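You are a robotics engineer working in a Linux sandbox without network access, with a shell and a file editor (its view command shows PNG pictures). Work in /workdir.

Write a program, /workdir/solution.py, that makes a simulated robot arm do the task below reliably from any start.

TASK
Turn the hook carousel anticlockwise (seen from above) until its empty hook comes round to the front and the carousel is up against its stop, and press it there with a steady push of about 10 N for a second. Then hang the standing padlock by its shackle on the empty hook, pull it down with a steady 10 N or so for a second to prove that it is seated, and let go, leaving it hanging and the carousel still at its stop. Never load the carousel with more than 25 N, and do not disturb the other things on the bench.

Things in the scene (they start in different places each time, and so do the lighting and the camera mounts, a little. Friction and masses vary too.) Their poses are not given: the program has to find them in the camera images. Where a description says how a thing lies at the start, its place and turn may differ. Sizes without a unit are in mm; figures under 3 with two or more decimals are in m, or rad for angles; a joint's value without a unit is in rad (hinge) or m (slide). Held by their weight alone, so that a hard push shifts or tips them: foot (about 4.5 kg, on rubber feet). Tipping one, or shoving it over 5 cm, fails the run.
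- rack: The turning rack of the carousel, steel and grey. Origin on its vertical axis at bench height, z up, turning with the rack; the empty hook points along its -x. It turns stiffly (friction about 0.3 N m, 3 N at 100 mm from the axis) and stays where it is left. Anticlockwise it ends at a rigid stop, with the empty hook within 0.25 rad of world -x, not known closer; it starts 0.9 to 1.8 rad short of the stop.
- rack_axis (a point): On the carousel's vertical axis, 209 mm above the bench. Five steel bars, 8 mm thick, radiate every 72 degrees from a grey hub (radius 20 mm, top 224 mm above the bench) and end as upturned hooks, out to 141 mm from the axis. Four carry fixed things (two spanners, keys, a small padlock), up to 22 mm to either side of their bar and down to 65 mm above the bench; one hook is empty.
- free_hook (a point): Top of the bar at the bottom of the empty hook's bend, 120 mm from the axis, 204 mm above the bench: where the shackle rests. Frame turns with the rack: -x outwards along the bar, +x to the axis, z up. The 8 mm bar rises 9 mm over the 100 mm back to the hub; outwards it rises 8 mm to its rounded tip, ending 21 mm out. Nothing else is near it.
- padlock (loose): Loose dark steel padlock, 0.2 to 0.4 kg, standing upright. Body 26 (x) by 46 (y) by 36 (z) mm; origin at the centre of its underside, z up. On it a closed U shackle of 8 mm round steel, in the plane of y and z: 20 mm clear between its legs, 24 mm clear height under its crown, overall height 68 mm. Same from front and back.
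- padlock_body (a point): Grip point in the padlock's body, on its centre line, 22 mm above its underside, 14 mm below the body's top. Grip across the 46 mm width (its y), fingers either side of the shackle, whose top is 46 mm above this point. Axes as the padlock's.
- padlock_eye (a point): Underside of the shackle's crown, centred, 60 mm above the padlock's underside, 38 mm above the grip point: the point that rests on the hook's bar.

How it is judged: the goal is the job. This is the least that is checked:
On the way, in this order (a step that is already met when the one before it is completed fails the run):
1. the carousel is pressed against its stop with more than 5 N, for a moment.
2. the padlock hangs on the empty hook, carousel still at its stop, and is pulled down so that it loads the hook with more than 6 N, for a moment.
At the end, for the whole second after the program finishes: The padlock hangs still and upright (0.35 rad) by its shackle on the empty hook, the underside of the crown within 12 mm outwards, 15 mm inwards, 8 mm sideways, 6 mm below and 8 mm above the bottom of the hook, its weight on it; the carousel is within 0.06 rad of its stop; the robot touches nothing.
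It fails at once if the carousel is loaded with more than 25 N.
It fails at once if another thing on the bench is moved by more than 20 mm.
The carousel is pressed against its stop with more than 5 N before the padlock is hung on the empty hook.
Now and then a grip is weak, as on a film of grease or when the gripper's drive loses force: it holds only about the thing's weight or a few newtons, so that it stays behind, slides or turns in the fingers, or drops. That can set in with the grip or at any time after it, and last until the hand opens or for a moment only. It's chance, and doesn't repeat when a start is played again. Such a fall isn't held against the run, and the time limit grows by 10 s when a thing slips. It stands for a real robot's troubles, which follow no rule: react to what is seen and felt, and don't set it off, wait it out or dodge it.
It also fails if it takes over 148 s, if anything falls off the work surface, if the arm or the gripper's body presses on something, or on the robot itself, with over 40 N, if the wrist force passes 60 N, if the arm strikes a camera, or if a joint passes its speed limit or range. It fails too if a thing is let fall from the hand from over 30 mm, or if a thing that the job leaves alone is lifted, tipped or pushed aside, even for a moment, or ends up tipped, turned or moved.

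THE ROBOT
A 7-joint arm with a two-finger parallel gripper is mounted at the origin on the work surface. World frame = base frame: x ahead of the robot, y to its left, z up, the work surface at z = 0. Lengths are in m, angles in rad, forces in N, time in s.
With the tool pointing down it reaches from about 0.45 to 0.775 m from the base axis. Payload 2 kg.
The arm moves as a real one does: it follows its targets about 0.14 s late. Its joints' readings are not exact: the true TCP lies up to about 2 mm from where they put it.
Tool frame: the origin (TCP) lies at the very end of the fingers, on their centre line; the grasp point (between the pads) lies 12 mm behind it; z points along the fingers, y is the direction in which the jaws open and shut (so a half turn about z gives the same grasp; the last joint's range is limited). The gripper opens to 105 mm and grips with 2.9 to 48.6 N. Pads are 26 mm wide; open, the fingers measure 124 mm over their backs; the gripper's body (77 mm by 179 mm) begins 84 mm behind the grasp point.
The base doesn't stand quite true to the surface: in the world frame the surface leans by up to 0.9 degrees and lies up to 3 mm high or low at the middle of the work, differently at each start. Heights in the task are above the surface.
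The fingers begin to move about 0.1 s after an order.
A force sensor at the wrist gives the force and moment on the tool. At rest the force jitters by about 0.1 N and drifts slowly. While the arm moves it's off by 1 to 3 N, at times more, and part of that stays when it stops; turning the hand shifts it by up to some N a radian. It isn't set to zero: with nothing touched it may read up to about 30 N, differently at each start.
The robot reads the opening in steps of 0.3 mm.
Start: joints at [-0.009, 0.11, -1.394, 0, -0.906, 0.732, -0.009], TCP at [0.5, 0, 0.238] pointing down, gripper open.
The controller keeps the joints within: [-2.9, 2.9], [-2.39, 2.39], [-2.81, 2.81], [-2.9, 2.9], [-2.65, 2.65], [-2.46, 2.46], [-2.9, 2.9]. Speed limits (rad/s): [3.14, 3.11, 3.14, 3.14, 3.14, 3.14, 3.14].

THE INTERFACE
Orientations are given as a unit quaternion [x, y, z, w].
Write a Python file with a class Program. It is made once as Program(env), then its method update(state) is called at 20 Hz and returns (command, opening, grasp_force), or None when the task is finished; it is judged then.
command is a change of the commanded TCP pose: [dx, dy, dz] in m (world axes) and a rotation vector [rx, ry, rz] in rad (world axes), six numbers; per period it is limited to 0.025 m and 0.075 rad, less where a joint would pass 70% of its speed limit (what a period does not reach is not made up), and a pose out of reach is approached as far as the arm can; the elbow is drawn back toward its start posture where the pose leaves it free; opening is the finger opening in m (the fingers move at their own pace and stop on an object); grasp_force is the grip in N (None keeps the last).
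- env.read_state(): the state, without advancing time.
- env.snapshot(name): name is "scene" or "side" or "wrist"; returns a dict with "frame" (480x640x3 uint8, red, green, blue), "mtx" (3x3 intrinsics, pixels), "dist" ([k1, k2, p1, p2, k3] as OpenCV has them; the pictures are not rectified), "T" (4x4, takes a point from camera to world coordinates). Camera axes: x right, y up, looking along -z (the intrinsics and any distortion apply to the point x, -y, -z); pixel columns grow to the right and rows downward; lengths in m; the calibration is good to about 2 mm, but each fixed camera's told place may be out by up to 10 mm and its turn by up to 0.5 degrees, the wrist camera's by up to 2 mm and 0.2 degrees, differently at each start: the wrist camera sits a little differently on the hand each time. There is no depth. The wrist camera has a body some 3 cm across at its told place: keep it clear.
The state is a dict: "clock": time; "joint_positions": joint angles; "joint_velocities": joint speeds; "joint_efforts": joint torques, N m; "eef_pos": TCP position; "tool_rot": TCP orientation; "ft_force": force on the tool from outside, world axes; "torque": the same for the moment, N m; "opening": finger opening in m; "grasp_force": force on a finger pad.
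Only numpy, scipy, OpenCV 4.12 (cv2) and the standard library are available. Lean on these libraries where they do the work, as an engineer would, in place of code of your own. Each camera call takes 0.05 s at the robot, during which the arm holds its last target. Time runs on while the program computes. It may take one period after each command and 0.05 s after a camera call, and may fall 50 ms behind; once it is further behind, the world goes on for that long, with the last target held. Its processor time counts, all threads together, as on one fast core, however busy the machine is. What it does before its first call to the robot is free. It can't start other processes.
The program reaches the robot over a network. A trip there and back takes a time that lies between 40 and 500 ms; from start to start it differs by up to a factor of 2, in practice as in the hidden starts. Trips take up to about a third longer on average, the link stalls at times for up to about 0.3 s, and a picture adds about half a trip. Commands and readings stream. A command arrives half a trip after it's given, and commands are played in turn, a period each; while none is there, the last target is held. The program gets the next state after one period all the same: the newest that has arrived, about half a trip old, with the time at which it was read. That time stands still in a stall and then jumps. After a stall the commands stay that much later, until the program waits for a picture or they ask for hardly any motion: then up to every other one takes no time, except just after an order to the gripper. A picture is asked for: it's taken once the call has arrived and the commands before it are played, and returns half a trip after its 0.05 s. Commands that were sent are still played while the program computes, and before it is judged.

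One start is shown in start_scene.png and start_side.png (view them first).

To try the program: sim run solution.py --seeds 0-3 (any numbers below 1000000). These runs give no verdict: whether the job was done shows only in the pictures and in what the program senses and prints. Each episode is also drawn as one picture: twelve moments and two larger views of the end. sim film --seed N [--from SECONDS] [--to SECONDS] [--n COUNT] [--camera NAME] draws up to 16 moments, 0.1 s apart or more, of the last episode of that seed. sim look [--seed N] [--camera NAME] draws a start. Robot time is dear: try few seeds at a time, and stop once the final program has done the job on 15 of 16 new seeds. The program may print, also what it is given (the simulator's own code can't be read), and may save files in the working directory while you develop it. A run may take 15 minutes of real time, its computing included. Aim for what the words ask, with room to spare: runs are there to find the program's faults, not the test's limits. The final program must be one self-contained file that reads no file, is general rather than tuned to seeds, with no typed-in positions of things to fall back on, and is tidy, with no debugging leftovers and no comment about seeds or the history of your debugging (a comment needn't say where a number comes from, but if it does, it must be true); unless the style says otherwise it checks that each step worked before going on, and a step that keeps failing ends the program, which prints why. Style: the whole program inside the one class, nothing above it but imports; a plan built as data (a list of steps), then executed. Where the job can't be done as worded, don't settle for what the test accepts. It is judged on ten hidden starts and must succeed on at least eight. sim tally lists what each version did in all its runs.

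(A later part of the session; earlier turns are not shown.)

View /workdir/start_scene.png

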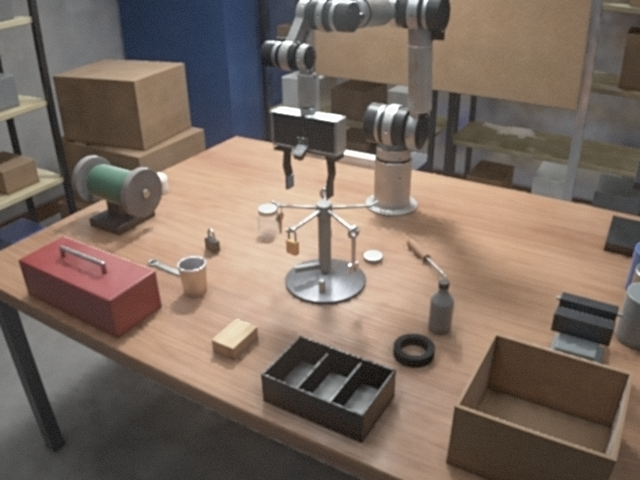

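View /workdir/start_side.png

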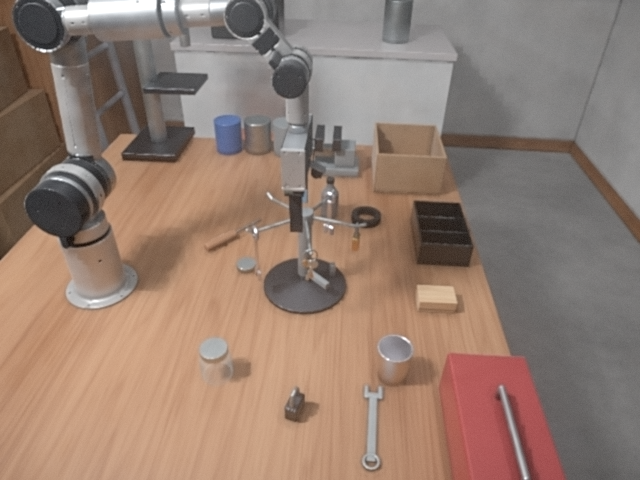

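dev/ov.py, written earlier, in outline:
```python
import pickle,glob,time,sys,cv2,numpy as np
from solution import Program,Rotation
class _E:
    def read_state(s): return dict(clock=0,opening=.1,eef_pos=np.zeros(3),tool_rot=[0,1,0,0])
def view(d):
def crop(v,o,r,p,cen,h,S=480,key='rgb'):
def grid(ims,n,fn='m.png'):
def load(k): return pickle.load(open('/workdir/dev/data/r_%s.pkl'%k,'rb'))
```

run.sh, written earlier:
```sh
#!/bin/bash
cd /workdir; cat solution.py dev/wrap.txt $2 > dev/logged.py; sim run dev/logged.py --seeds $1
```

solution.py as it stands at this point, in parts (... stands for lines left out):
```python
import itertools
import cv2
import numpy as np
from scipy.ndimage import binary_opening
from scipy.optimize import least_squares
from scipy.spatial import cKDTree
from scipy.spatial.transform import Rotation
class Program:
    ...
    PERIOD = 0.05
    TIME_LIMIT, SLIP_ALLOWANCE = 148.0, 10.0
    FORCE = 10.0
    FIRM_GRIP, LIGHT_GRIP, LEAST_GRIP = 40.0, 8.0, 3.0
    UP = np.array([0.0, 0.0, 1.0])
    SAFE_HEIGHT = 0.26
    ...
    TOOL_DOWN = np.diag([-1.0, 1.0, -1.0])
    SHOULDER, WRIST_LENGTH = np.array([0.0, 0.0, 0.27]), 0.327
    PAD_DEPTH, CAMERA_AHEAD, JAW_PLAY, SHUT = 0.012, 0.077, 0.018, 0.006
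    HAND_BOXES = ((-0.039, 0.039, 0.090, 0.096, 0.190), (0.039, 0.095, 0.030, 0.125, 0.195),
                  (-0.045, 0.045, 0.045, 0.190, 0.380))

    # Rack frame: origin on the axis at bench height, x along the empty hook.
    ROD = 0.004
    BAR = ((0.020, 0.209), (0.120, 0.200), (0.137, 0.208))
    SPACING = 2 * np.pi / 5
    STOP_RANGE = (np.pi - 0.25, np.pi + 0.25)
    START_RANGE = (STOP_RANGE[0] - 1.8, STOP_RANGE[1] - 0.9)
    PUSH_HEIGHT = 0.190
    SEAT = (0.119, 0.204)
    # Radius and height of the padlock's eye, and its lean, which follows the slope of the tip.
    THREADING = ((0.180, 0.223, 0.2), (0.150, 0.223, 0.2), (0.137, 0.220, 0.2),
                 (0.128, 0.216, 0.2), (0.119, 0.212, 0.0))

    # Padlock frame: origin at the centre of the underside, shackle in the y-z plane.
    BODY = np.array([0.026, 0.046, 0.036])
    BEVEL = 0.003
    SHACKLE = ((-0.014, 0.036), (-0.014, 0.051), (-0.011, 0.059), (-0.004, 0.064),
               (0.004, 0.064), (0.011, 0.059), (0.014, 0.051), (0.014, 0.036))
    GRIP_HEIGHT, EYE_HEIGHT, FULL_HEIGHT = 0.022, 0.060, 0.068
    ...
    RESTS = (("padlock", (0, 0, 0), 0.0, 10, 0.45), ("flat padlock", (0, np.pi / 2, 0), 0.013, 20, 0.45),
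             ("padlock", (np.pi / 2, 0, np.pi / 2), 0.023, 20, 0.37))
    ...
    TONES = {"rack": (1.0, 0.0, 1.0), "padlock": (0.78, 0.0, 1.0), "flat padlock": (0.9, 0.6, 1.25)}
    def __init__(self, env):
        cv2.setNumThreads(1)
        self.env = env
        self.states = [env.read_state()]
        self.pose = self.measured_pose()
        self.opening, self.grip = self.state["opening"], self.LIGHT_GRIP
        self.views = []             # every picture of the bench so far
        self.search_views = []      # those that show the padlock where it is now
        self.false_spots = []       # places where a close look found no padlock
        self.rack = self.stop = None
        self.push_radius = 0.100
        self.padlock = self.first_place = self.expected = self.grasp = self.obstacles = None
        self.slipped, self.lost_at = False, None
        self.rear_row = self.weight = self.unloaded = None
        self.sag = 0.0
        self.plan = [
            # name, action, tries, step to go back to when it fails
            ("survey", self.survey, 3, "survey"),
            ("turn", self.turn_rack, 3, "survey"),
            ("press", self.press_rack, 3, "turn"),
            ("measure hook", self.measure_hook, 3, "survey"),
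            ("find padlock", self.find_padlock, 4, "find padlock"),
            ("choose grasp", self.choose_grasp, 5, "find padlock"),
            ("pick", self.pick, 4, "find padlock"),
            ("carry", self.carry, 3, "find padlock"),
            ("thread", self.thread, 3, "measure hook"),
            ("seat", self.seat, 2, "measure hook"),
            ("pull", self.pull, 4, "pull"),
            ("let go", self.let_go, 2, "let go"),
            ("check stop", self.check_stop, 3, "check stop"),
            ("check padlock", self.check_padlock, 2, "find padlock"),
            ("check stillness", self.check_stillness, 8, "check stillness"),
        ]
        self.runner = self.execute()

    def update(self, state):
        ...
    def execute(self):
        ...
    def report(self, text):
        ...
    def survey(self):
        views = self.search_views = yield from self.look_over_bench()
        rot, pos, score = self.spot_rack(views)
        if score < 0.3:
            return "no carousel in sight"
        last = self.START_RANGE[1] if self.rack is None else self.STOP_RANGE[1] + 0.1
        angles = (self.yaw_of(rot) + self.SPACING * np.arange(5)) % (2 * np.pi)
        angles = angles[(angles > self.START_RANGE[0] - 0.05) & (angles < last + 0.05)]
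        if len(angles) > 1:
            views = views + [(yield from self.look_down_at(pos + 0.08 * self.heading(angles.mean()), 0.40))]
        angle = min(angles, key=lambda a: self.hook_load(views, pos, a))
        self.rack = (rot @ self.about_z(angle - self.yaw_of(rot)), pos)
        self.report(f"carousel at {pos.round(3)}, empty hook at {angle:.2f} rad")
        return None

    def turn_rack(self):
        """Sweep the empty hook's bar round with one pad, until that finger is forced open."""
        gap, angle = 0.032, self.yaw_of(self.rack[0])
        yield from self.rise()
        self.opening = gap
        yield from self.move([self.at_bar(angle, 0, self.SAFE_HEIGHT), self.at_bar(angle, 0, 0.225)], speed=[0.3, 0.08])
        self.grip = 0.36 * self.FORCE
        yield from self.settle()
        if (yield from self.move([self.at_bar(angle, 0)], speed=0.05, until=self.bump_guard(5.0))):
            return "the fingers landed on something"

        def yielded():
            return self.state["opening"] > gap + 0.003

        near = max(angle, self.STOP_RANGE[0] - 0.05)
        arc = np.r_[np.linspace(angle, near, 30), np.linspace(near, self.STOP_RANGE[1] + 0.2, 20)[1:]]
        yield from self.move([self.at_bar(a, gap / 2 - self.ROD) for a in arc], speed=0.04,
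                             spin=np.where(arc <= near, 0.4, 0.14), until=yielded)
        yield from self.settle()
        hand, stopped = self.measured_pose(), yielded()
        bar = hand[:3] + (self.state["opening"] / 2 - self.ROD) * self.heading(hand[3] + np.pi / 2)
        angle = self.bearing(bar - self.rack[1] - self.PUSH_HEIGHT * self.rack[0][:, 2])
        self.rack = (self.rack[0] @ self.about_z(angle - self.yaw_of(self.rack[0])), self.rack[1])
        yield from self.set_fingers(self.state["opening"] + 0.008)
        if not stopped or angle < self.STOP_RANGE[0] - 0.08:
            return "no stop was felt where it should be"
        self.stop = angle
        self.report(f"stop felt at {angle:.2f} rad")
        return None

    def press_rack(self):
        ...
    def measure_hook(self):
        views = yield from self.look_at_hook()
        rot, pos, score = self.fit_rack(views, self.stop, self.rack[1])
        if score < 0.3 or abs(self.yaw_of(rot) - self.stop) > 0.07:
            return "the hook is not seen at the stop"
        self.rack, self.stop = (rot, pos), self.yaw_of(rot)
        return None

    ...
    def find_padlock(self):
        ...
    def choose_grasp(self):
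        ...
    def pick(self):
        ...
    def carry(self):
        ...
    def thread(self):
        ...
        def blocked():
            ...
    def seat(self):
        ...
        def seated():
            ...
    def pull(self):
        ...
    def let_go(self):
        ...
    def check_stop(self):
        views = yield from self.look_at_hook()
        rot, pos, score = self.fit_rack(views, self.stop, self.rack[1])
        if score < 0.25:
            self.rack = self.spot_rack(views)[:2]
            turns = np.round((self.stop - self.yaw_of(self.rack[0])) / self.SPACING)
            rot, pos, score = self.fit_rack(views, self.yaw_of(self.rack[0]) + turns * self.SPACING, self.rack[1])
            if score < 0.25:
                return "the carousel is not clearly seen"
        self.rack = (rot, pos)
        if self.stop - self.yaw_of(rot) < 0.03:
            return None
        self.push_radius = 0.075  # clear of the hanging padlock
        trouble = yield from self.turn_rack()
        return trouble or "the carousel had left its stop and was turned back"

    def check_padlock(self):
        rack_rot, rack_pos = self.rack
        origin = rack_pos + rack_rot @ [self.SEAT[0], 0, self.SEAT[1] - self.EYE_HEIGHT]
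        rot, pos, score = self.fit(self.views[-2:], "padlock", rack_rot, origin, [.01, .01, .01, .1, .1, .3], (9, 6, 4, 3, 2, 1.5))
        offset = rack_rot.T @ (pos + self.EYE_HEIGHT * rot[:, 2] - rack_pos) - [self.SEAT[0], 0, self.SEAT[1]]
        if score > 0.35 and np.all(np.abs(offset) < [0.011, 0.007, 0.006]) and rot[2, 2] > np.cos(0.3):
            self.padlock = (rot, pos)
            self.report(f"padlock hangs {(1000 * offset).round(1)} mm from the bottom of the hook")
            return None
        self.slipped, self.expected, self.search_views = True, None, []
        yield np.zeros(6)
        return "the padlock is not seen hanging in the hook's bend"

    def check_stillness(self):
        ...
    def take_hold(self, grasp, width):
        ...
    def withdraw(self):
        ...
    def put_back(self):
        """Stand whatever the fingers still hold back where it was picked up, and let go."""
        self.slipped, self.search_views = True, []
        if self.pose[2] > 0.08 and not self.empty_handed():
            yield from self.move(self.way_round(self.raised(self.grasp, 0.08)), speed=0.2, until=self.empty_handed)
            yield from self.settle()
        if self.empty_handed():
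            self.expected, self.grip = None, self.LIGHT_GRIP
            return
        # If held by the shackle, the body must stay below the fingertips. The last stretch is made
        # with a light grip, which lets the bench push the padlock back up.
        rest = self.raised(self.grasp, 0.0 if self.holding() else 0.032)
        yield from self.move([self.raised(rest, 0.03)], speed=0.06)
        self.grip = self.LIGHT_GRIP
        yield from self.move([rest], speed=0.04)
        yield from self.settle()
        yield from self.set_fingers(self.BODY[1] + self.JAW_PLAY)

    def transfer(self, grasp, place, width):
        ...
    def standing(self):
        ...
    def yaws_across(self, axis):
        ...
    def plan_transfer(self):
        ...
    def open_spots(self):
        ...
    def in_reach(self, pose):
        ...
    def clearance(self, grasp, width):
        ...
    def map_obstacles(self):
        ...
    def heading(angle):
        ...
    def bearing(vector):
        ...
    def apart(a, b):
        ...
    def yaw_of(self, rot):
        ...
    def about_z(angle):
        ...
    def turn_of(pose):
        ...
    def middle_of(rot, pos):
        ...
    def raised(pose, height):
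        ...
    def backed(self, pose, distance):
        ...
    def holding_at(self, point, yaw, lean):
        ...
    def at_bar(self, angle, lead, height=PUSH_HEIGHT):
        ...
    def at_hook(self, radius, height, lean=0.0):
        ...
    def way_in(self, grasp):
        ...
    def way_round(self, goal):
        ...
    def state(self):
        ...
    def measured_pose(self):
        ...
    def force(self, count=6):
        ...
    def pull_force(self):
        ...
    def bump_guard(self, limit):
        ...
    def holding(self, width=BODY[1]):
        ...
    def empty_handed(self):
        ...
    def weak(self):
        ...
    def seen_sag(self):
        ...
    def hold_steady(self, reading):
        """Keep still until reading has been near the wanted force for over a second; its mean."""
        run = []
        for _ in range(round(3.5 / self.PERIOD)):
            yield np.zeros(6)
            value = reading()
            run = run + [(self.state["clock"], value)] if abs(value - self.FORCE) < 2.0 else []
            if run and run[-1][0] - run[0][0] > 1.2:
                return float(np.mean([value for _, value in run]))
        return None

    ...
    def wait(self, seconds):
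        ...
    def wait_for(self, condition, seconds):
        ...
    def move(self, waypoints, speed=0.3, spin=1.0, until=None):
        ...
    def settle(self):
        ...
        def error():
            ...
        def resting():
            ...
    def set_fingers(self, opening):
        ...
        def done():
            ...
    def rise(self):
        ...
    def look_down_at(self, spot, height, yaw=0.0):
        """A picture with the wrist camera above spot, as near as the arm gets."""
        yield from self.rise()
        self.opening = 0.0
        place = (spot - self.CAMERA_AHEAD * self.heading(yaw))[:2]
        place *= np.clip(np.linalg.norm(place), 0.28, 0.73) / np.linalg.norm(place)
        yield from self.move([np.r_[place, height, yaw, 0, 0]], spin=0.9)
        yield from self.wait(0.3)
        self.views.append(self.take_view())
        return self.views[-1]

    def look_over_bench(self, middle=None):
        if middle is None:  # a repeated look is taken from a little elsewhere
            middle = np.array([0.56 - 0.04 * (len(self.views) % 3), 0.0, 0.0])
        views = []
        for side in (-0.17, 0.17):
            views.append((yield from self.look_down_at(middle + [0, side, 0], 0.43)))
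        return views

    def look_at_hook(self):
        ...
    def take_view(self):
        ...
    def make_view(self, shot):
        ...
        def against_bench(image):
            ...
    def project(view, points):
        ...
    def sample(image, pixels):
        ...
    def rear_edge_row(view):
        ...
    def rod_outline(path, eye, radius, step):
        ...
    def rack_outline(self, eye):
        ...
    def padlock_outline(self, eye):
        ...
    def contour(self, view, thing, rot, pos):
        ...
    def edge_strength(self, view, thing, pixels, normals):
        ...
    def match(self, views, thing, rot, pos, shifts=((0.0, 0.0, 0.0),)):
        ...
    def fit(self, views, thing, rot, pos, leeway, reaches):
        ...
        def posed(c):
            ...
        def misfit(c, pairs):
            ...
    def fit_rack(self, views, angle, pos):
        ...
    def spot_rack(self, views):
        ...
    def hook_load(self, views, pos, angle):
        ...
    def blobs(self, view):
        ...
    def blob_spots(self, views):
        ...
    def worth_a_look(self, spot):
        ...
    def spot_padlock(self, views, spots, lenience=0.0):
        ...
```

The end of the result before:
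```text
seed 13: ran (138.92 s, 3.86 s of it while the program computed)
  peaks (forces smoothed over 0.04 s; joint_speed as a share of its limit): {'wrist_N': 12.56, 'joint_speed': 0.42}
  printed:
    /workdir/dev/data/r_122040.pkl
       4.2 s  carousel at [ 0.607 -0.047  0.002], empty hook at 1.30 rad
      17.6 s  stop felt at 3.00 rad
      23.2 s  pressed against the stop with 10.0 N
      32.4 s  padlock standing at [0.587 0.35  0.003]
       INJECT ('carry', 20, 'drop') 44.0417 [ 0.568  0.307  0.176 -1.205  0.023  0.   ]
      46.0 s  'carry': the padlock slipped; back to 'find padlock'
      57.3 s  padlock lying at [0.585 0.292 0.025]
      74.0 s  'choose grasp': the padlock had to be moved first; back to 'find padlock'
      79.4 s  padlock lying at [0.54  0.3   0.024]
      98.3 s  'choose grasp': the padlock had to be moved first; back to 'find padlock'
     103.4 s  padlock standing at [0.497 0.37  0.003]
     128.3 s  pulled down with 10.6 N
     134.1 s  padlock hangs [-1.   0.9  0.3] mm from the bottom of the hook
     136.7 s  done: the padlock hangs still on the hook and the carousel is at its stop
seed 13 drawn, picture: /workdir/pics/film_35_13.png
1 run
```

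```bash
cd /workdir; cat > dev/h3.txt <<'E'

_P3=Program
class Program(_P3):
    _done=False
    def _key(s): return int(abs(s._log[0][0]['ft_force'][0])*1e5)
    def carry(s):
        if s._key()==278924 and not s._done:
            s._done=True; print('   INJECT 11 mm sideways error'); s.rack=(s.rack[0],s.rack[1]+.011*s.rack[0][:,1])
        return (yield from super().carry())
    def let_go(s):
        r=yield from super().let_go()
        if s._key()==198780 and not s._done:
            s._done=True; print('   INJECT turn back'); s.push_radius=.075
            yield from s.rise(); s.opening=.032; s.grip=8
            yield from s.move([s.at_bar(s.stop,0,.26),s.at_bar(s.stop,0)],speed=[.3,.06])
            yield from s.move([s.at_bar(s.stop-a,-.012) for a in np.linspace(0,.12,5)],speed=.02,spin=.2)
            yield from s.move([s.at_bar(s.stop-.12,0)],speed=.04); s.push_radius=.1
        return r
E
dev/run.sh 16 dev/h3.txt; dev/run.sh 12 dev/h3.txt
```

```text
seed 16: ran (98.02 s, 1.59 s of it while the program computed)
  peaks (forces smoothed over 0.04 s; joint_speed as a share of its limit): {'wrist_N': 17.58, 'joint_speed': 0.44}
  printed:
    /workdir/dev/data/r_278924.pkl
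       4.1 s  carousel at [0.623 0.04  0.005], empty hook at 1.83 rad
      15.8 s  stop felt at 3.06 rad
      21.2 s  pressed against the stop with 9.9 N
      30.4 s  padlock standing at [0.499 0.247 0.003]
       INJECT 11 mm sideways error
      53.4 s  'thread': the shackle did not pass freely over the tip; back to 'measure hook'
      63.4 s  padlock standing at [0.499 0.247 0.003]
      88.0 s  pulled down with 10.1 N
      93.7 s  padlock hangs [-1.  -0.1  0.2] mm from the bottom of the hook
      95.9 s  done: the padlock hangs still on the hook and the carousel is at its stop
seed 16 drawn, picture: /workdir/pics/film_36_16.png
1 run
seed 12: ran (81.77 s, 1.2 s of it while the program computed)
  peaks (forces smoothed over 0.04 s; joint_speed as a share of its limit): {'wrist_N': 12.0, 'joint_speed': 0.37}
  printed:
    /workdir/dev/data/r_198780.pkl
       4.2 s  carousel at [ 0.53  -0.023  0.005], empty hook at 1.50 rad
      16.9 s  stop felt at 2.98 rad
      22.6 s  pressed against the stop with 10.1 N
      31.9 s  padlock standing at [0.45  0.364 0.001]
      56.1 s  pulled down with 10.3 N
       INJECT turn back
      73.1 s  stop felt at 2.98 rad
      73.1 s  'check stop': the carousel had left its stop and was turned back; back to 'check stop'
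      77.0 s  padlock hangs [-0.8  0.4 -0.6] mm from the bottom of the hook
      79.5 s  done: the padlock hangs still on the hook and the carousel is at its stop
seed 12 drawn, picture: /workdir/pics/film_37_12.png
1 run
```

```bash
cd /workdir/dev; python3 - <<'E'
from ov import *
for f in sorted(glob.glob('data/r_*.pkl')):
    sh,log,notes=pickle.load(open(f,'rb'))
    try: print(f,[round(V.yaw_of(note(notes,n)[2][0])-V.yaw_of(note(notes,'measure hook')[2][0]),3) for n in ('find padlock','check padlock')])
    except IndexError: print(f,'-')
E
```

```text
data/r_111627.pkl [-0.016, -0.018]
data/r_122040.pkl [0.022, 0.021]
data/r_136187.pkl -
data/r_163340.pkl [-0.007, -0.008]
data/r_198780.pkl [0.0, 0.001]
data/r_253618.pkl -
data/r_278924.pkl [0.009, 0.012]
data/r_314370.pkl [0.007, 0.007]
data/r_380532.pkl [0.024, 0.025]
data/r_637936.pkl [0.006, 0.005]
data/r_9841.pkl -
```

```bash
cd /workdir; python3 - <<'E'
s=open('solution.py').read()
def rep(a,b,n=1):
    global s
    assert s.count(a)==n,(a,s.count(a)); s=s.replace(a,b)
rep('''    PUSH_HEIGHT = 0.190
''','''    FELT_DOUBT, SEEN_DOUBT = 0.07, 0.03  # leeway on the stop's angle when only felt, and once seen
    PUSH_HEIGHT = 0.190
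''')
rep("self.rack = self.stop = None","self.rack = self.stop = self.stop_doubt = None")
rep("        self.stop = angle\n","        self.stop, self.stop_doubt = angle, self.FELT_DOUBT\n")
rep('''abs(self.yaw_of(rot) - self.stop) > 0.07:
            return "the hook is not seen at the stop"
        self.rack, self.stop = (rot, pos), self.yaw_of(rot)
''','''abs(self.yaw_of(rot) - self.stop) > self.stop_doubt:
            return "the hook is not seen at the stop"
        self.rack = (rot, pos)
        if self.stop_doubt > self.SEEN_DOUBT:
            self.stop, self.stop_doubt = self.yaw_of(rot), self.SEEN_DOUBT
''')
rep("if self.stop - self.yaw_of(rot) < 0.03:","if self.stop - self.yaw_of(rot) < self.stop_doubt:")
rep('''        self.slipped, self.lost_at = False, None
''','''        self.slipped = False        # the padlock may have slid or fallen
        self.lost_at = None         # where it left the fingers
''')
rep('''        if self.pose[2] > 0.08 and not self.empty_handed():''','''        if self.pose[2] > 0.08 and not self.empty_handed():''')
rep('''        yield np.zeros(6)
        return "the padlock is not seen hanging''','''        yield from self.rise()
        return "the padlock is not seen hanging''')
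open('solution.py','w').write(s)
E
python3 -m pyflakes solution.py 2>/dev/null; awk '{print length}' solution.py | sort -n | tail -1; sim run solution.py --seeds 100-103
```

```text
137
seed 100: ran (62.06 s, 3.24 s of it while the program computed)
  peaks (forces smoothed over 0.04 s; joint_speed as a share of its limit): {'wrist_N': 10.97, 'joint_speed': 0.35}
  printed:
       5.5 s  carousel at [0.57  0.02  0.001], empty hook at 1.99 rad
      15.1 s  stop felt at 2.91 rad
      20.1 s  pressed against the stop with 9.9 N
      29.8 s  padlock standing at [ 0.529 -0.391  0.001]
      53.0 s  pulled down with 10.2 N
      58.3 s  padlock hangs [-0.8  0.2  0.1] mm from the bottom of the hook
      60.1 s  done: the padlock hangs still on the hook and the carousel is at its stop
seed 101: ran (64.44 s, 2.4 s of it while the program computed)
  peaks (forces smoothed over 0.04 s; joint_speed as a share of its limit): {'wrist_N': 12.38, 'joint_speed': 0.29}
  printed:
       4.3 s  carousel at [ 0.514 -0.005  0.001], empty hook at 1.66 rad
      17.3 s  stop felt at 3.18 rad
      22.5 s  pressed against the stop with 9.9 N
      31.9 s  padlock standing at [ 0.53   0.379 -0.002]
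      55.1 s  pulled down with 10.6 N
      60.8 s  padlock hangs [-0.4 -0.2 -0.8] mm from the bottom of the hook
      62.5 s  done: the padlock hangs still on the hook and the carousel is at its stop
seed 102: ran (66.93 s, 2.79 s of it while the program computed)
  peaks (forces smoothed over 0.04 s; joint_speed as a share of its limit): {'wrist_N': 12.49, 'joint_speed': 0.32}
  printed:
       4.4 s  carousel at [ 0.492 -0.089 -0.002], empty hook at 1.86 rad
      16.6 s  stop felt at 3.04 rad
      21.8 s  pressed against the stop with 10.0 N
      31.7 s  padlock standing at [ 0.396  0.373 -0.   ]
      56.8 s  pulled down with 10.9 N
      62.7 s  padlock hangs [-1.  -0.1 -0.1] mm from the bottom of the hook
      64.9 s  done: the padlock hangs still on the hook and the carousel is at its stop
seed 103: ran (67.93 s, 3.41 s of it while the program computed)
  peaks (forces smoothed over 0.04 s; joint_speed as a share of its limit): {'wrist_N': 12.21, 'joint_speed': 0.44}
  printed:
       5.2 s  carousel at [ 0.619  0.004 -0.001], empty hook at 2.29 rad
      16.9 s  stop felt at 3.31 rad
      22.5 s  pressed against the stop with 9.9 N
      32.6 s  padlock standing at [ 0.47  -0.251 -0.001]
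      57.3 s  pulled down with 9.3 N
      63.3 s  padlock hangs [-0.   0.  -0.1] mm from the bottom of the hook
      65.8 s  done: the padlock hangs still on the hook and the carousel is at its stop
seed 100 drawn, picture: /workdir/pics/film_41_100.png
seed 101 drawn, picture: /workdir/pics/film_41_101.png
seed 102 drawn, picture: /workdir/pics/film_41_102.png
seed 103 drawn, picture: /workdir/pics/film_41_103.png
4 run
```

View /workdir/pics/film_41_100.png

```bash
cd /workdir; sim run solution.py --seeds 104-107
```

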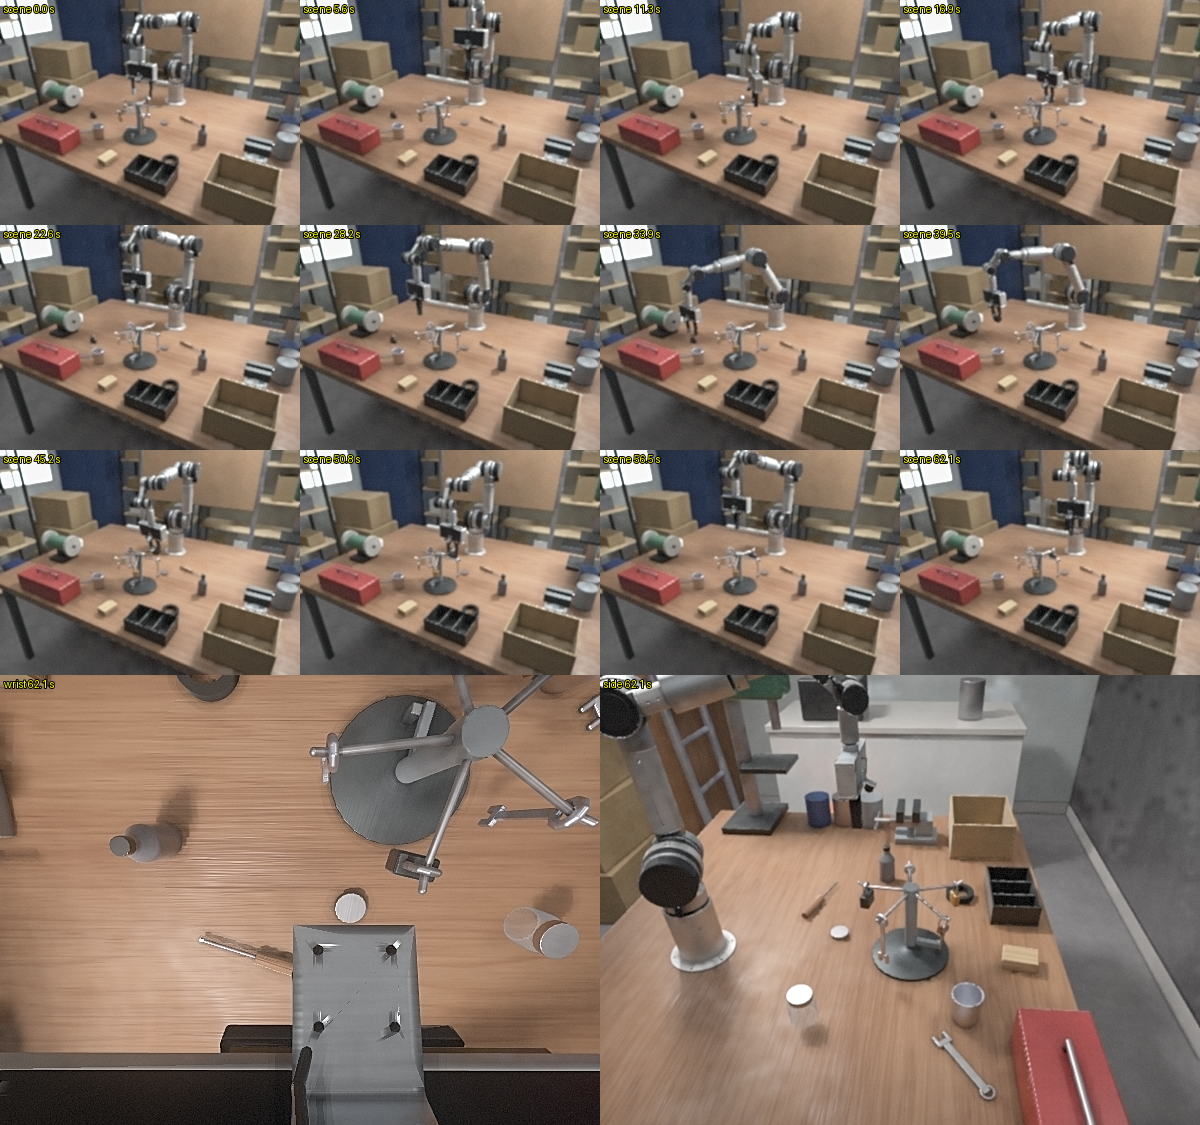

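```text
seed 104: ran (65.75 s, 1.5 s of it while the program computed)
  peaks (forces smoothed over 0.04 s; joint_speed as a share of its limit): {'wrist_N': 10.25, 'joint_speed': 0.36}
  printed:
       4.4 s  carousel at [ 0.586 -0.021  0.001], empty hook at 1.50 rad
      16.4 s  stop felt at 2.95 rad
      21.6 s  pressed against the stop with 9.9 N
      31.2 s  padlock standing at [ 0.441 -0.439 -0.001]
      56.1 s  pulled down with 9.9 N
      61.5 s  padlock hangs [-1.  -0.5  0.6] mm from the bottom of the hook
      63.7 s  done: the padlock hangs still on the hook and the carousel is at its stop
seed 105: ran (66.21 s, 1.48 s of it while the program computed)
  peaks (forces smoothed over 0.04 s; joint_speed as a share of its limit): {'wrist_N': 11.91, 'joint_speed': 0.36}
  printed:
       4.2 s  carousel at [0.516 0.002 0.005], empty hook at 1.71 rad
      17.2 s  stop felt at 3.13 rad
      22.9 s  pressed against the stop with 9.9 N
      32.1 s  padlock standing at [0.499 0.303 0.001]
      56.3 s  pulled down with 9.7 N
      61.9 s  padlock hangs [-1.5  2.2  0.2] mm from the bottom of the hook
      64.1 s  done: the padlock hangs still on the hook and the carousel is at its stop
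seed 106: ran (63.76 s, 1.25 s of it while the program computed)
  peaks (forces smoothed over 0.04 s; joint_speed as a share of its limit): {'wrist_N': 11.51, 'joint_speed': 0.38}
  printed:
       4.2 s  carousel at [0.534 0.05  0.003], empty hook at 2.19 rad
      14.8 s  stop felt at 3.13 rad
      19.9 s  pressed against the stop with 9.9 N
      28.8 s  padlock standing at [ 0.482 -0.319 -0.001]
      42.0 s  the padlock slid 6 mm in the fingers
      54.8 s  pulled down with 9.9 N
      60.0 s  padlock hangs [-0.6 -0.1 -0.2] mm from the bottom of the hook
      61.8 s  done: the padlock hangs still on the hook and the carousel is at its stop
seed 107: ran (63.68 s, 2.08 s of it while the program computed)
  peaks (forces smoothed over 0.04 s; joint_speed as a share of its limit): {'wrist_N': 12.69, 'joint_speed': 0.38}
  printed:
       4.7 s  carousel at [ 0.59  -0.006  0.001], empty hook at 1.91 rad
      17.1 s  stop felt at 3.26 rad
      22.3 s  pressed against the stop with 9.9 N
      31.3 s  padlock standing at [ 0.571  0.281 -0.   ]
      54.5 s  pulled down with 10.5 N
      59.8 s  padlock hangs [-0.5  0.1 -0.1] mm from the bottom of the hook
      61.7 s  done: the padlock hangs still on the hook and the carousel is at its stop
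seed 104 drawn, picture: /workdir/pics/film_45_104.png
seed 105 drawn, picture: /workdir/pics/film_45_105.png
seed 106 drawn, picture: /workdir/pics/film_45_106.png
seed 107 drawn, picture: /workdir/pics/film_45_107.png
4 run
```

View /workdir/pics/film_45_106.png

```bash
cd /workdir; sim run solution.py --seeds 108-111
```

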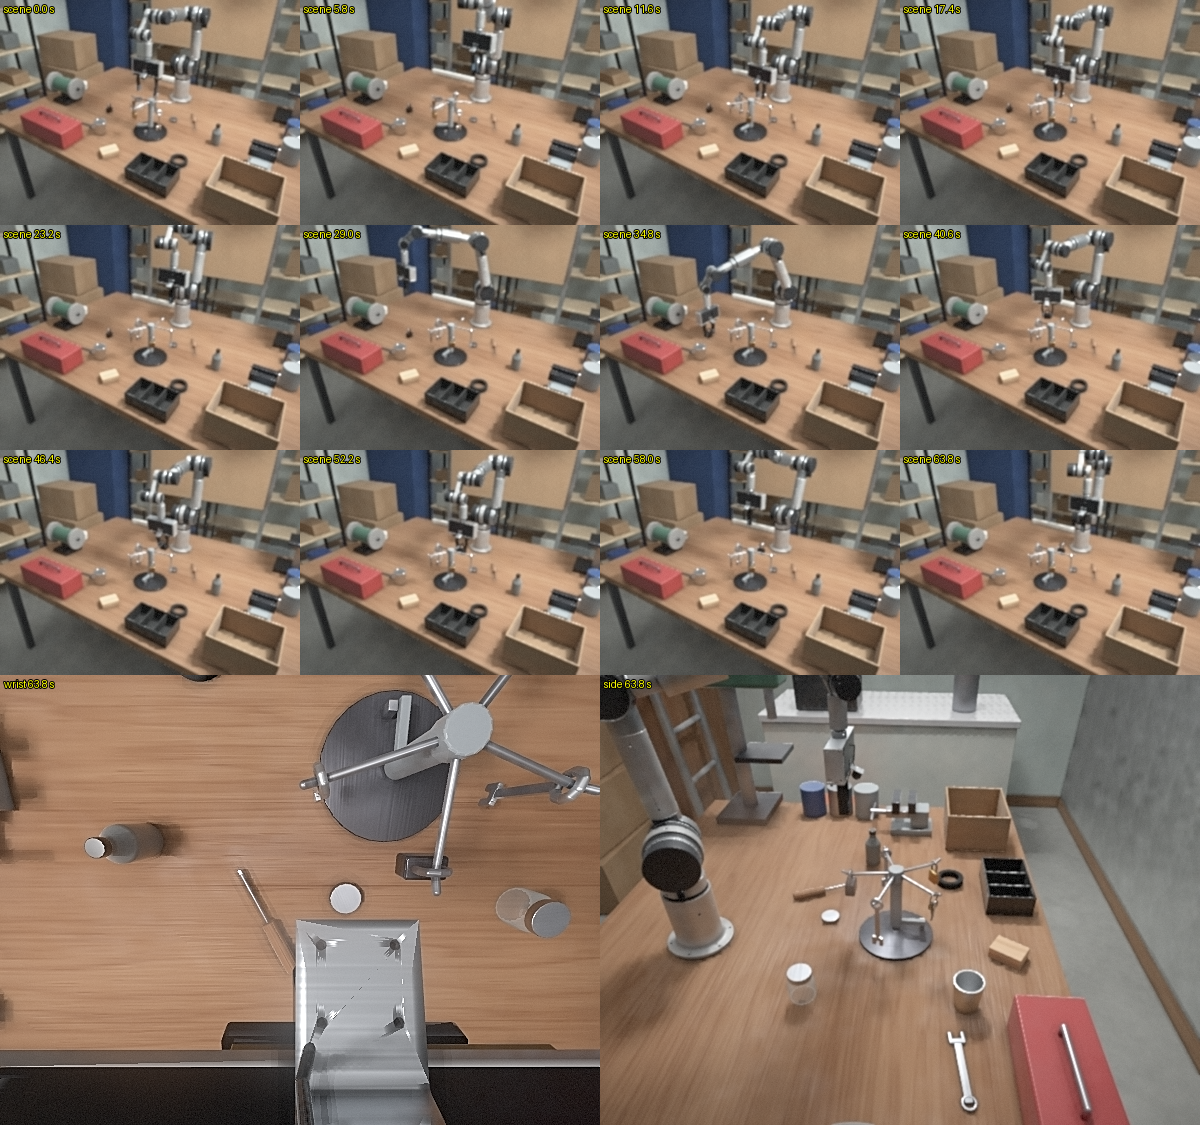

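```text
seed 108: ran (69.23 s, 0.54 s of it while the program computed)
  peaks (forces smoothed over 0.04 s; joint_speed as a share of its limit): {'wrist_N': 11.33, 'joint_speed': 0.43}
  printed:
       4.2 s  carousel at [0.503 0.031 0.003], empty hook at 1.48 rad
      17.6 s  stop felt at 3.06 rad
      23.3 s  pressed against the stop with 9.8 N
      32.2 s  padlock standing at [0.42  0.323 0.003]
      58.1 s  pulled down with 10.0 N
      64.2 s  padlock hangs [-0.7 -0.  -0.4] mm from the bottom of the hook
      66.9 s  done: the padlock hangs still on the hook and the carousel is at its stop
seed 109: ran (64.24 s, 0.84 s of it while the program computed)
  peaks (forces smoothed over 0.04 s; joint_speed as a share of its limit): {'wrist_N': 12.15, 'joint_speed': 0.4}
  printed:
       4.1 s  carousel at [ 0.524 -0.029  0.006], empty hook at 1.80 rad
      16.1 s  stop felt at 3.03 rad
      21.3 s  pressed against the stop with 9.9 N
      30.4 s  padlock standing at [ 0.431 -0.494  0.011]
      54.8 s  pulled down with 11.0 N
      60.2 s  padlock hangs [-0.2  0.9 -0.6] mm from the bottom of the hook
      62.2 s  done: the padlock hangs still on the hook and the carousel is at its stop
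seed 110: ran (17.36 s, 0.78 s of it while the program computed)
  peaks (forces smoothed over 0.04 s; joint_speed as a share of its limit): {'wrist_N': 1.44, 'joint_speed': 0.24}
  printed:
       4.2 s  'survey': no carousel in sight; back to 'survey'
       9.5 s  'survey': no carousel in sight; back to 'survey'
      14.8 s  giving up, 'survey' keeps failing: no carousel in sight
seed 111: ran (65.06 s, 0.74 s of it while the program computed)
  peaks (forces smoothed over 0.04 s; joint_speed as a share of its limit): {'wrist_N': 11.94, 'joint_speed': 0.31}
  printed:
       4.1 s  carousel at [0.537 0.059 0.004], empty hook at 2.12 rad
      15.6 s  stop felt at 3.22 rad
      21.0 s  pressed against the stop with 9.9 N
      30.2 s  padlock standing at [ 0.539 -0.4    0.006]
      55.7 s  pulled down with 10.5 N
      61.1 s  padlock hangs [-0.6 -0.2 -0.5] mm from the bottom of the hook
      63.1 s  done: the padlock hangs still on the hook and the carousel is at its stop
seed 108 drawn, picture: /workdir/pics/film_49_108.png
seed 109 drawn, picture: /workdir/pics/film_49_109.png
seed 110 drawn, picture: /workdir/pics/film_49_110.png
seed 111 drawn, picture: /workdir/pics/film_49_111.png
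4 run
```

View /workdir/pics/film_49_110.png

```bash
cd /workdir; dev/run.sh 110
```

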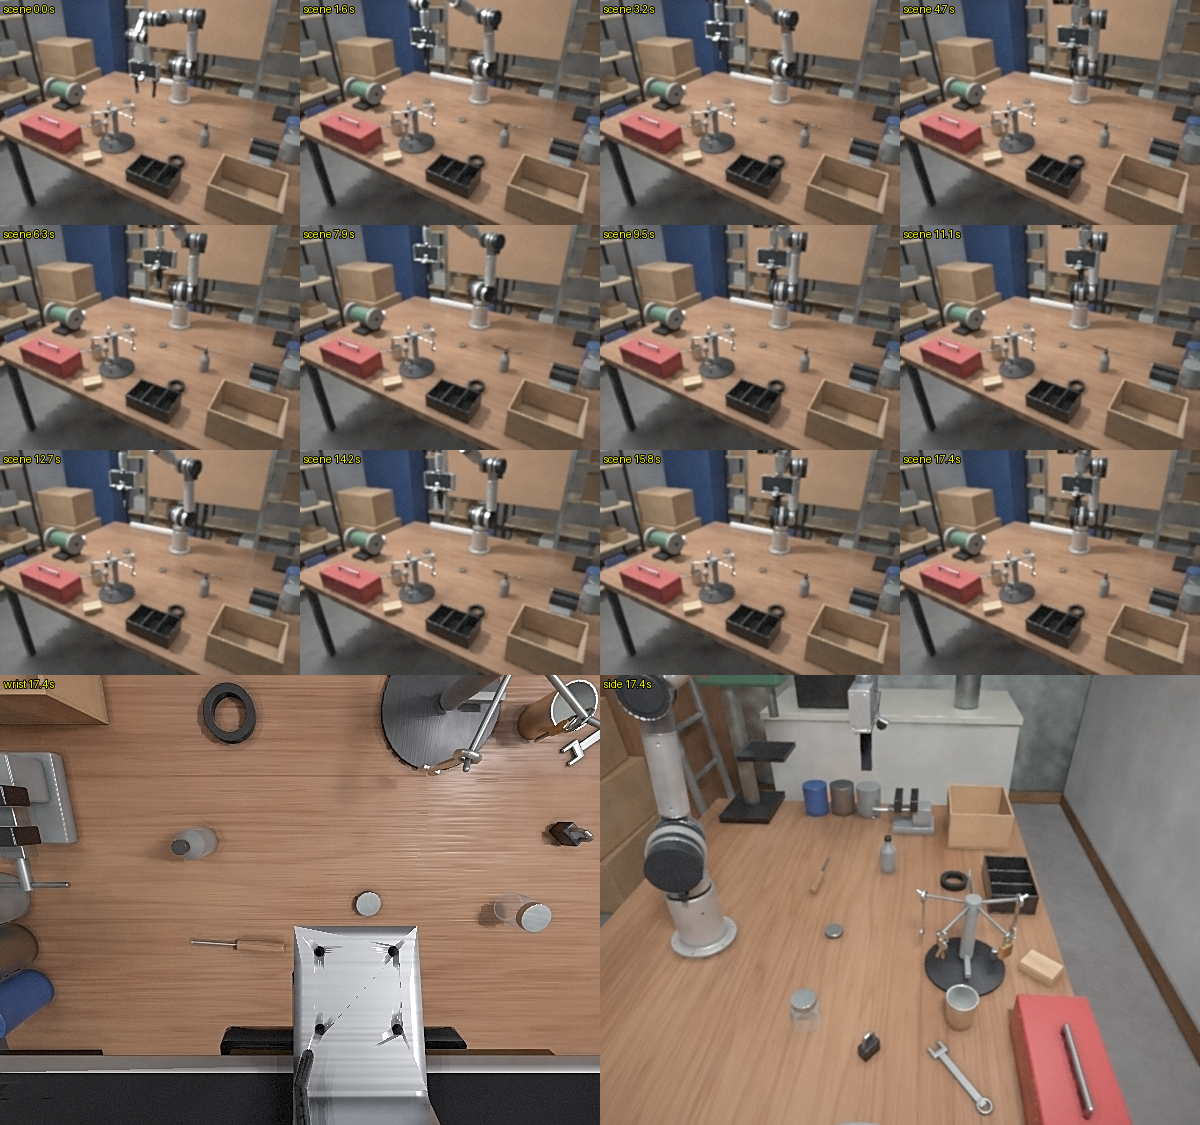

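```text
seed 110: ran (17.26 s, 0.64 s of it while the program computed)
  peaks (forces smoothed over 0.04 s; joint_speed as a share of its limit): {'wrist_N': 1.47, 'joint_speed': 0.24}
  printed:
    /workdir/dev/data/r_361214.pkl
       4.2 s  'survey': no carousel in sight; back to 'survey'
       9.5 s  'survey': no carousel in sight; back to 'survey'
      14.8 s  giving up, 'survey' keeps failing: no carousel in sight
seed 110 drawn, picture: /workdir/pics/film_50_110.png
1 run
```

```bash
cd /workdir/dev; python3 - <<'E'
from ov import *
sh,log,notes=load(361214)
vs=[view(d) for t,d,s in sh]
for i in (0,2,4): r=V.spot_rack(vs[i:i+2]); print(r[1:],V.yaw_of(r[0]))
print(sh[0][1]['mtx'],sh[0][1]['T'])
grid([v['rgb'][:400,:,::-1].astype(np.uint8) for v in vs[:4]],2)
E
```

View /workdir/dev/m.png

```text
(array([ 0.711 , -0.0662,  0.0045]), 0.204865233320491) 0.3016702343688975
(array([ 0.5319,  0.0369, -0.0008]), 0.052557534268762154) 0.43799967262502537
(array([ 0.5423, -0.0044,  0.0059]), 0.05599284376329047) 0.8260317554837492
[[361.9419   0.     319.0039]
 [  0.     361.9419 243.2754]
 [  0.       0.       1.    ]] [[ 0.0004  0.9663  0.2575  0.5593]
 [-1.      0.0003  0.0004 -0.1566]
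 [ 0.0003 -0.2575  0.9663  0.6086]
 [ 0.      0.      0.      1.    ]]
```

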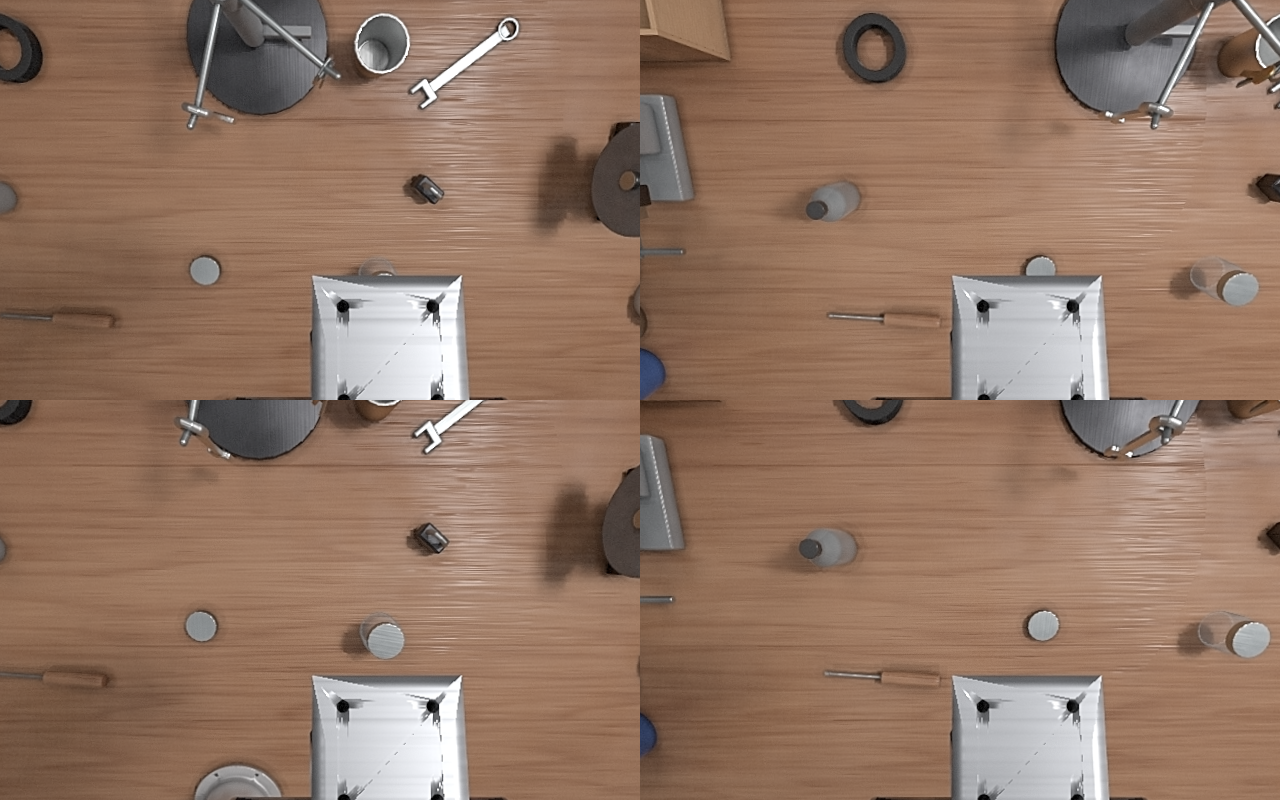

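```bash
cd /workdir; time sim look --seed 200 --camera side; for s in $(seq 201 247); do sim look --seed $s --camera side; done | tail -2; ls pics | grep -v film | head
```

```text
picture: /workdir/pics/look_17.png
picture: /workdir/pics/look_63.png
picture: /workdir/pics/look_64.png
look_1.png
look_10.png
look_11.png
look_12.png
look_13.png
look_14.png
look_15.png
look_16.png
look_17.png
look_18.png

real	0m6.889s
user	0m0.095s
sys	0m0.014s
```

```bash
cd /workdir; python3 - <<'E'
import cv2,numpy as np
ims=[]
for i in range(17,65):
    im=cv2.imread(f'pics/look_{i}.png'); h,w=im.shape[:2]
    c=cv2.resize(im[int(.27*h):, int(.15*w):int(.85*w)],(250,200),interpolation=cv2.INTER_AREA); cv2.putText(c,str(183+i),(2,14),0,.5,(0,255,0)); ims.append(c)
cv2.imwrite('dev/m.png',np.vstack([np.hstack(ims[i:i+8]) for i in range(0,48,8)]))
E
```

View /workdir/dev/m.png

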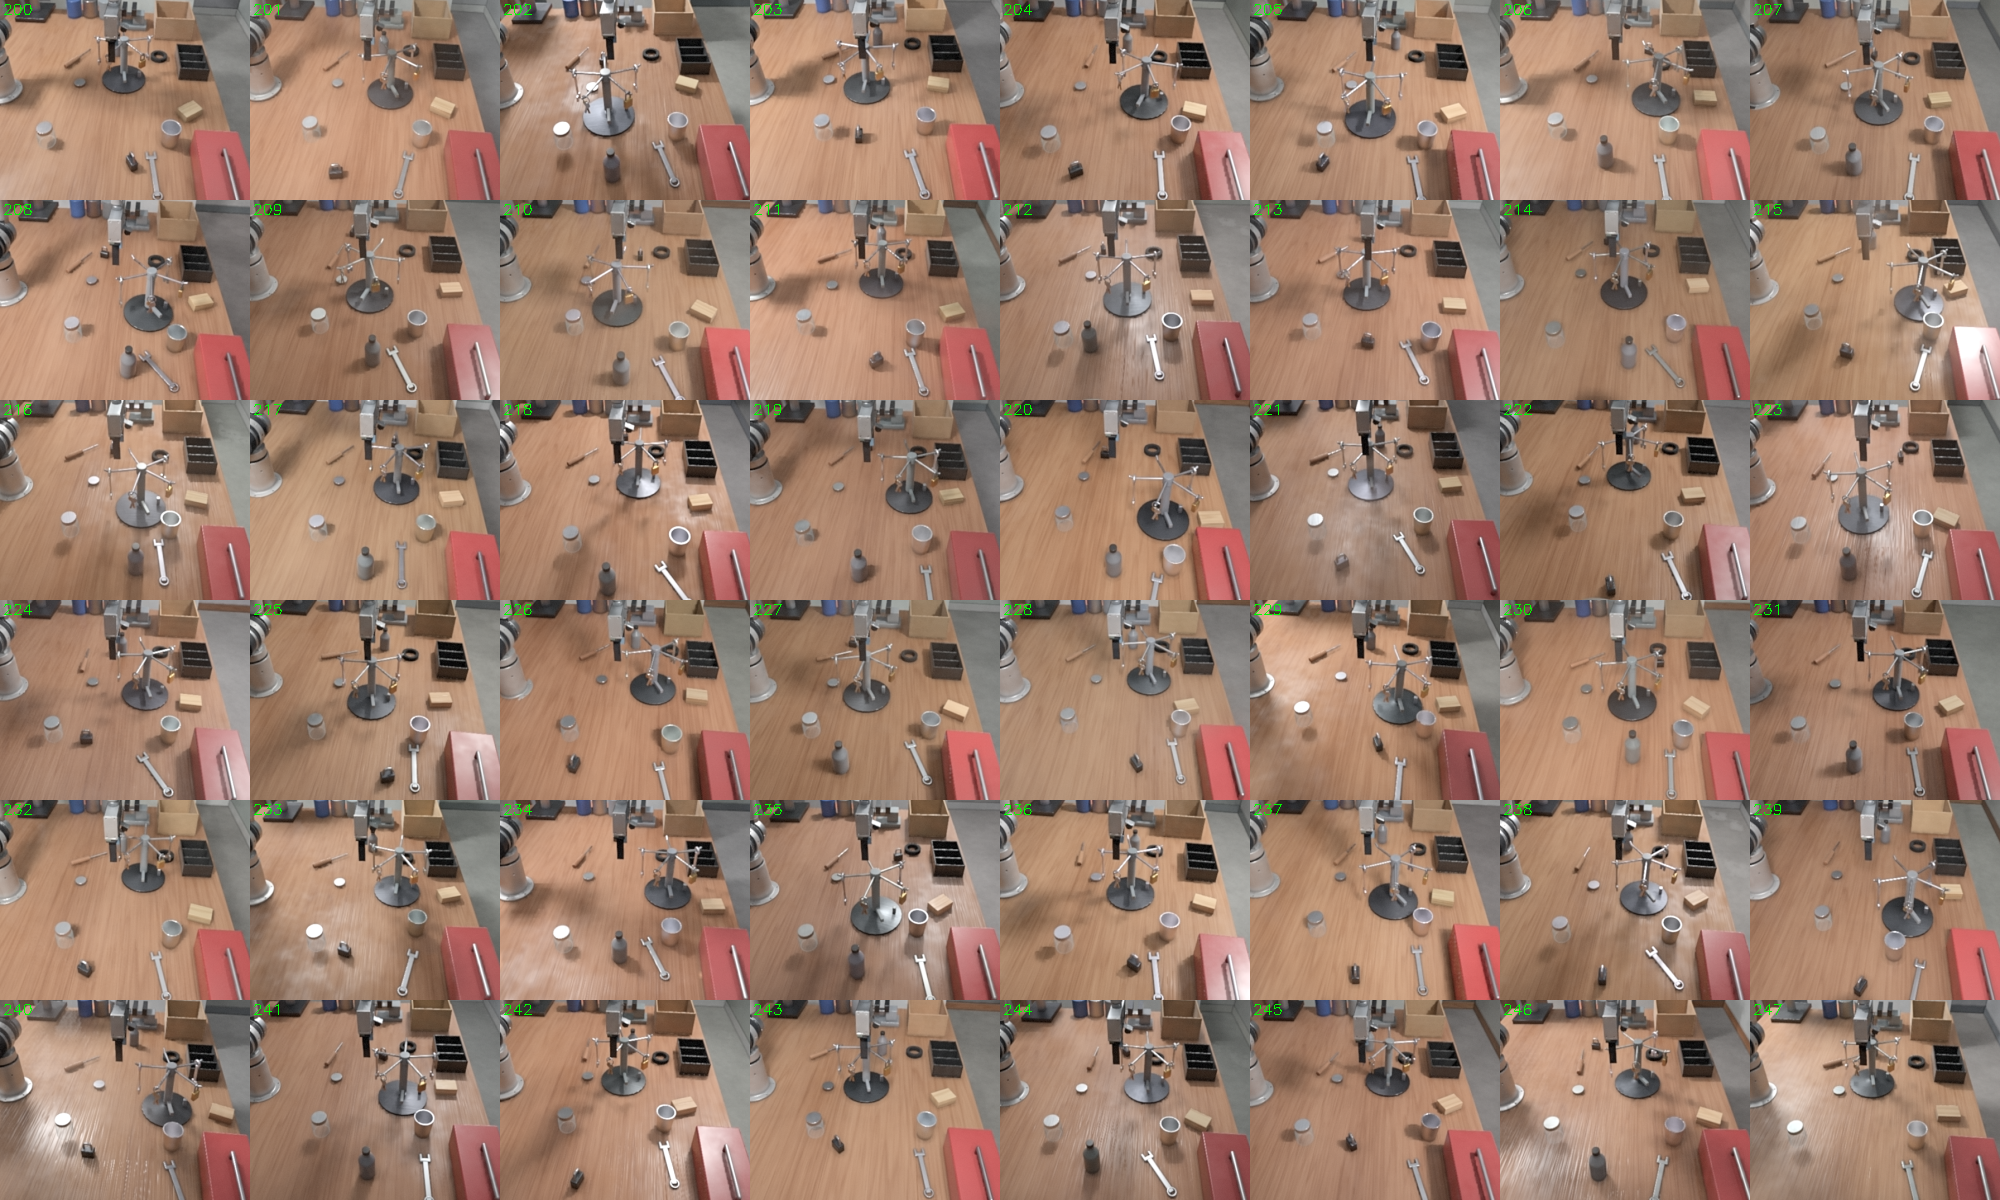

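```bash
cd /workdir; python3 - <<'E'
s=open('solution.py').read()
def rep(a,b,n=1):
    global s
    assert s.count(a)==n,(a,s.count(a)); s=s.replace(a,b)
rep('''        views = self.search_views = yield from self.look_over_bench()
        rot, pos, score = self.spot_rack(views)
        if score < 0.3:
            return "no carousel in sight"
''','''        views = self.search_views = yield from self.look_over_bench()
        rot, pos, score = self.spot_rack(views)
        if score < 0.3 or pos[0] > views[0]["eye"][0] + 0.06:  # at the far edge of the pictures, or beyond it
            views = yield from self.look_over_bench(np.array([views[0]["eye"][0] + 0.15, 0.0, 0.0]))
            self.search_views = self.search_views + views
            rot, pos, score = self.spot_rack(views)
        if score < 0.3:
            return "no carousel in sight"
''')
rep('''        for side in (-0.17, 0.17):
''','''        for side in (0.17, -0.17) if self.pose[1] > middle[1] + 0.05 else (-0.17, 0.17):
''')
rep('''            middle = np.array([0.56 - 0.04 * (len(self.views) % 3), 0.0, 0.0])
''','''            middle = np.array([next(self.look_ranges), 0.0, 0.0])
''')
rep('''        self.false_spots = []''','''        self.look_ranges = itertools.cycle((0.56, 0.50, 0.62))
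        self.false_spots = []''')
open('solution.py','w').write(s)
E
sed -n 66,82p solution.py; dev/run.sh 110;  dev/run.sh 215; dev/run.sh 234
```

```text

    def __init__(self, env):
        cv2.setNumThreads(1)
        self.env = env
        self.states = [env.read_state()]
        self.pose = self.measured_pose()
        self.opening, self.grip = self.state["opening"], self.LIGHT_GRIP
        self.views = []             # every picture of the bench so far
        self.search_views = []      # those that show the padlock where it is now
        self.look_ranges = itertools.cycle((0.56, 0.50, 0.62))
        self.false_spots = []       # places where a close look found no padlock
        self.rack = self.stop = self.stop_doubt = None
        self.push_radius = 0.100
        self.padlock = self.first_place = self.expected = self.grasp = self.obstacles = None
        self.slipped = False        # the padlock may have slid or fallen
        self.lost_at = None         # where it left the fingers
        self.rear_row = self.weight = self.unloaded = None
seed 110: ran (73.9 s, 2.12 s of it while the program computed)
  peaks (forces smoothed over 0.04 s; joint_speed as a share of its limit): {'wrist_N': 12.25, 'joint_speed': 0.4}
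  printed:
    /workdir/dev/data/r_361214.pkl
       8.8 s  carousel at [ 0.713 -0.066  0.005], empty hook at 1.56 rad
      23.3 s  stop felt at 3.14 rad
      28.9 s  pressed against the stop with 10.1 N
      39.3 s  padlock standing at [ 0.494 -0.331  0.001]
      63.2 s  pulled down with 9.8 N
      68.9 s  padlock hangs [-0.5 -0.  -0.5] mm from the bottom of the hook
      71.6 s  done: the padlock hangs still on the hook and the carousel is at its stop
seed 110 drawn, picture: /workdir/pics/film_51_110.png
1 run
seed 215: ran (75.43 s, 1.77 s of it while the program computed)
  peaks (forces smoothed over 0.04 s; joint_speed as a share of its limit): {'wrist_N': 13.09, 'joint_speed': 0.43}
  printed:
    /workdir/dev/data/r_116977.pkl
       9.0 s  carousel at [ 0.71  -0.029 -0.002], empty hook at 1.99 rad
      23.2 s  stop felt at 3.32 rad
      29.0 s  pressed against the stop with 10.1 N
      39.3 s  padlock standing at [ 0.445 -0.299  0.005]
      64.4 s  pulled down with 10.7 N
      70.1 s  padlock hangs [-1.  -0.1  0.8] mm from the bottom of the hook
      73.0 s  done: the padlock hangs still on the hook and the carousel is at its stop
seed 215 drawn, picture: /workdir/pics/film_52_215.png
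1 run
seed 234: ran (72.2 s, 1.18 s of it while the program computed)
  peaks (forces smoothed over 0.04 s; joint_speed as a share of its limit): {'wrist_N': 10.66, 'joint_speed': 0.42}
  printed:
    /workdir/dev/data/r_140935.pkl
       8.7 s  carousel at [0.7   0.033 0.003], empty hook at 1.70 rad
      21.6 s  stop felt at 3.02 rad
      27.1 s  pressed against the stop with 10.1 N
      36.6 s  padlock standing at [0.42  0.459 0.007]
      61.5 s  pulled down with 10.8 N
      67.3 s  padlock hangs [-0.5  0.5 -0. ] mm from the bottom of the hook
      69.9 s  done: the padlock hangs still on the hook and the carousel is at its stop
seed 234 drawn, picture: /workdir/pics/film_53_234.png
1 run
```

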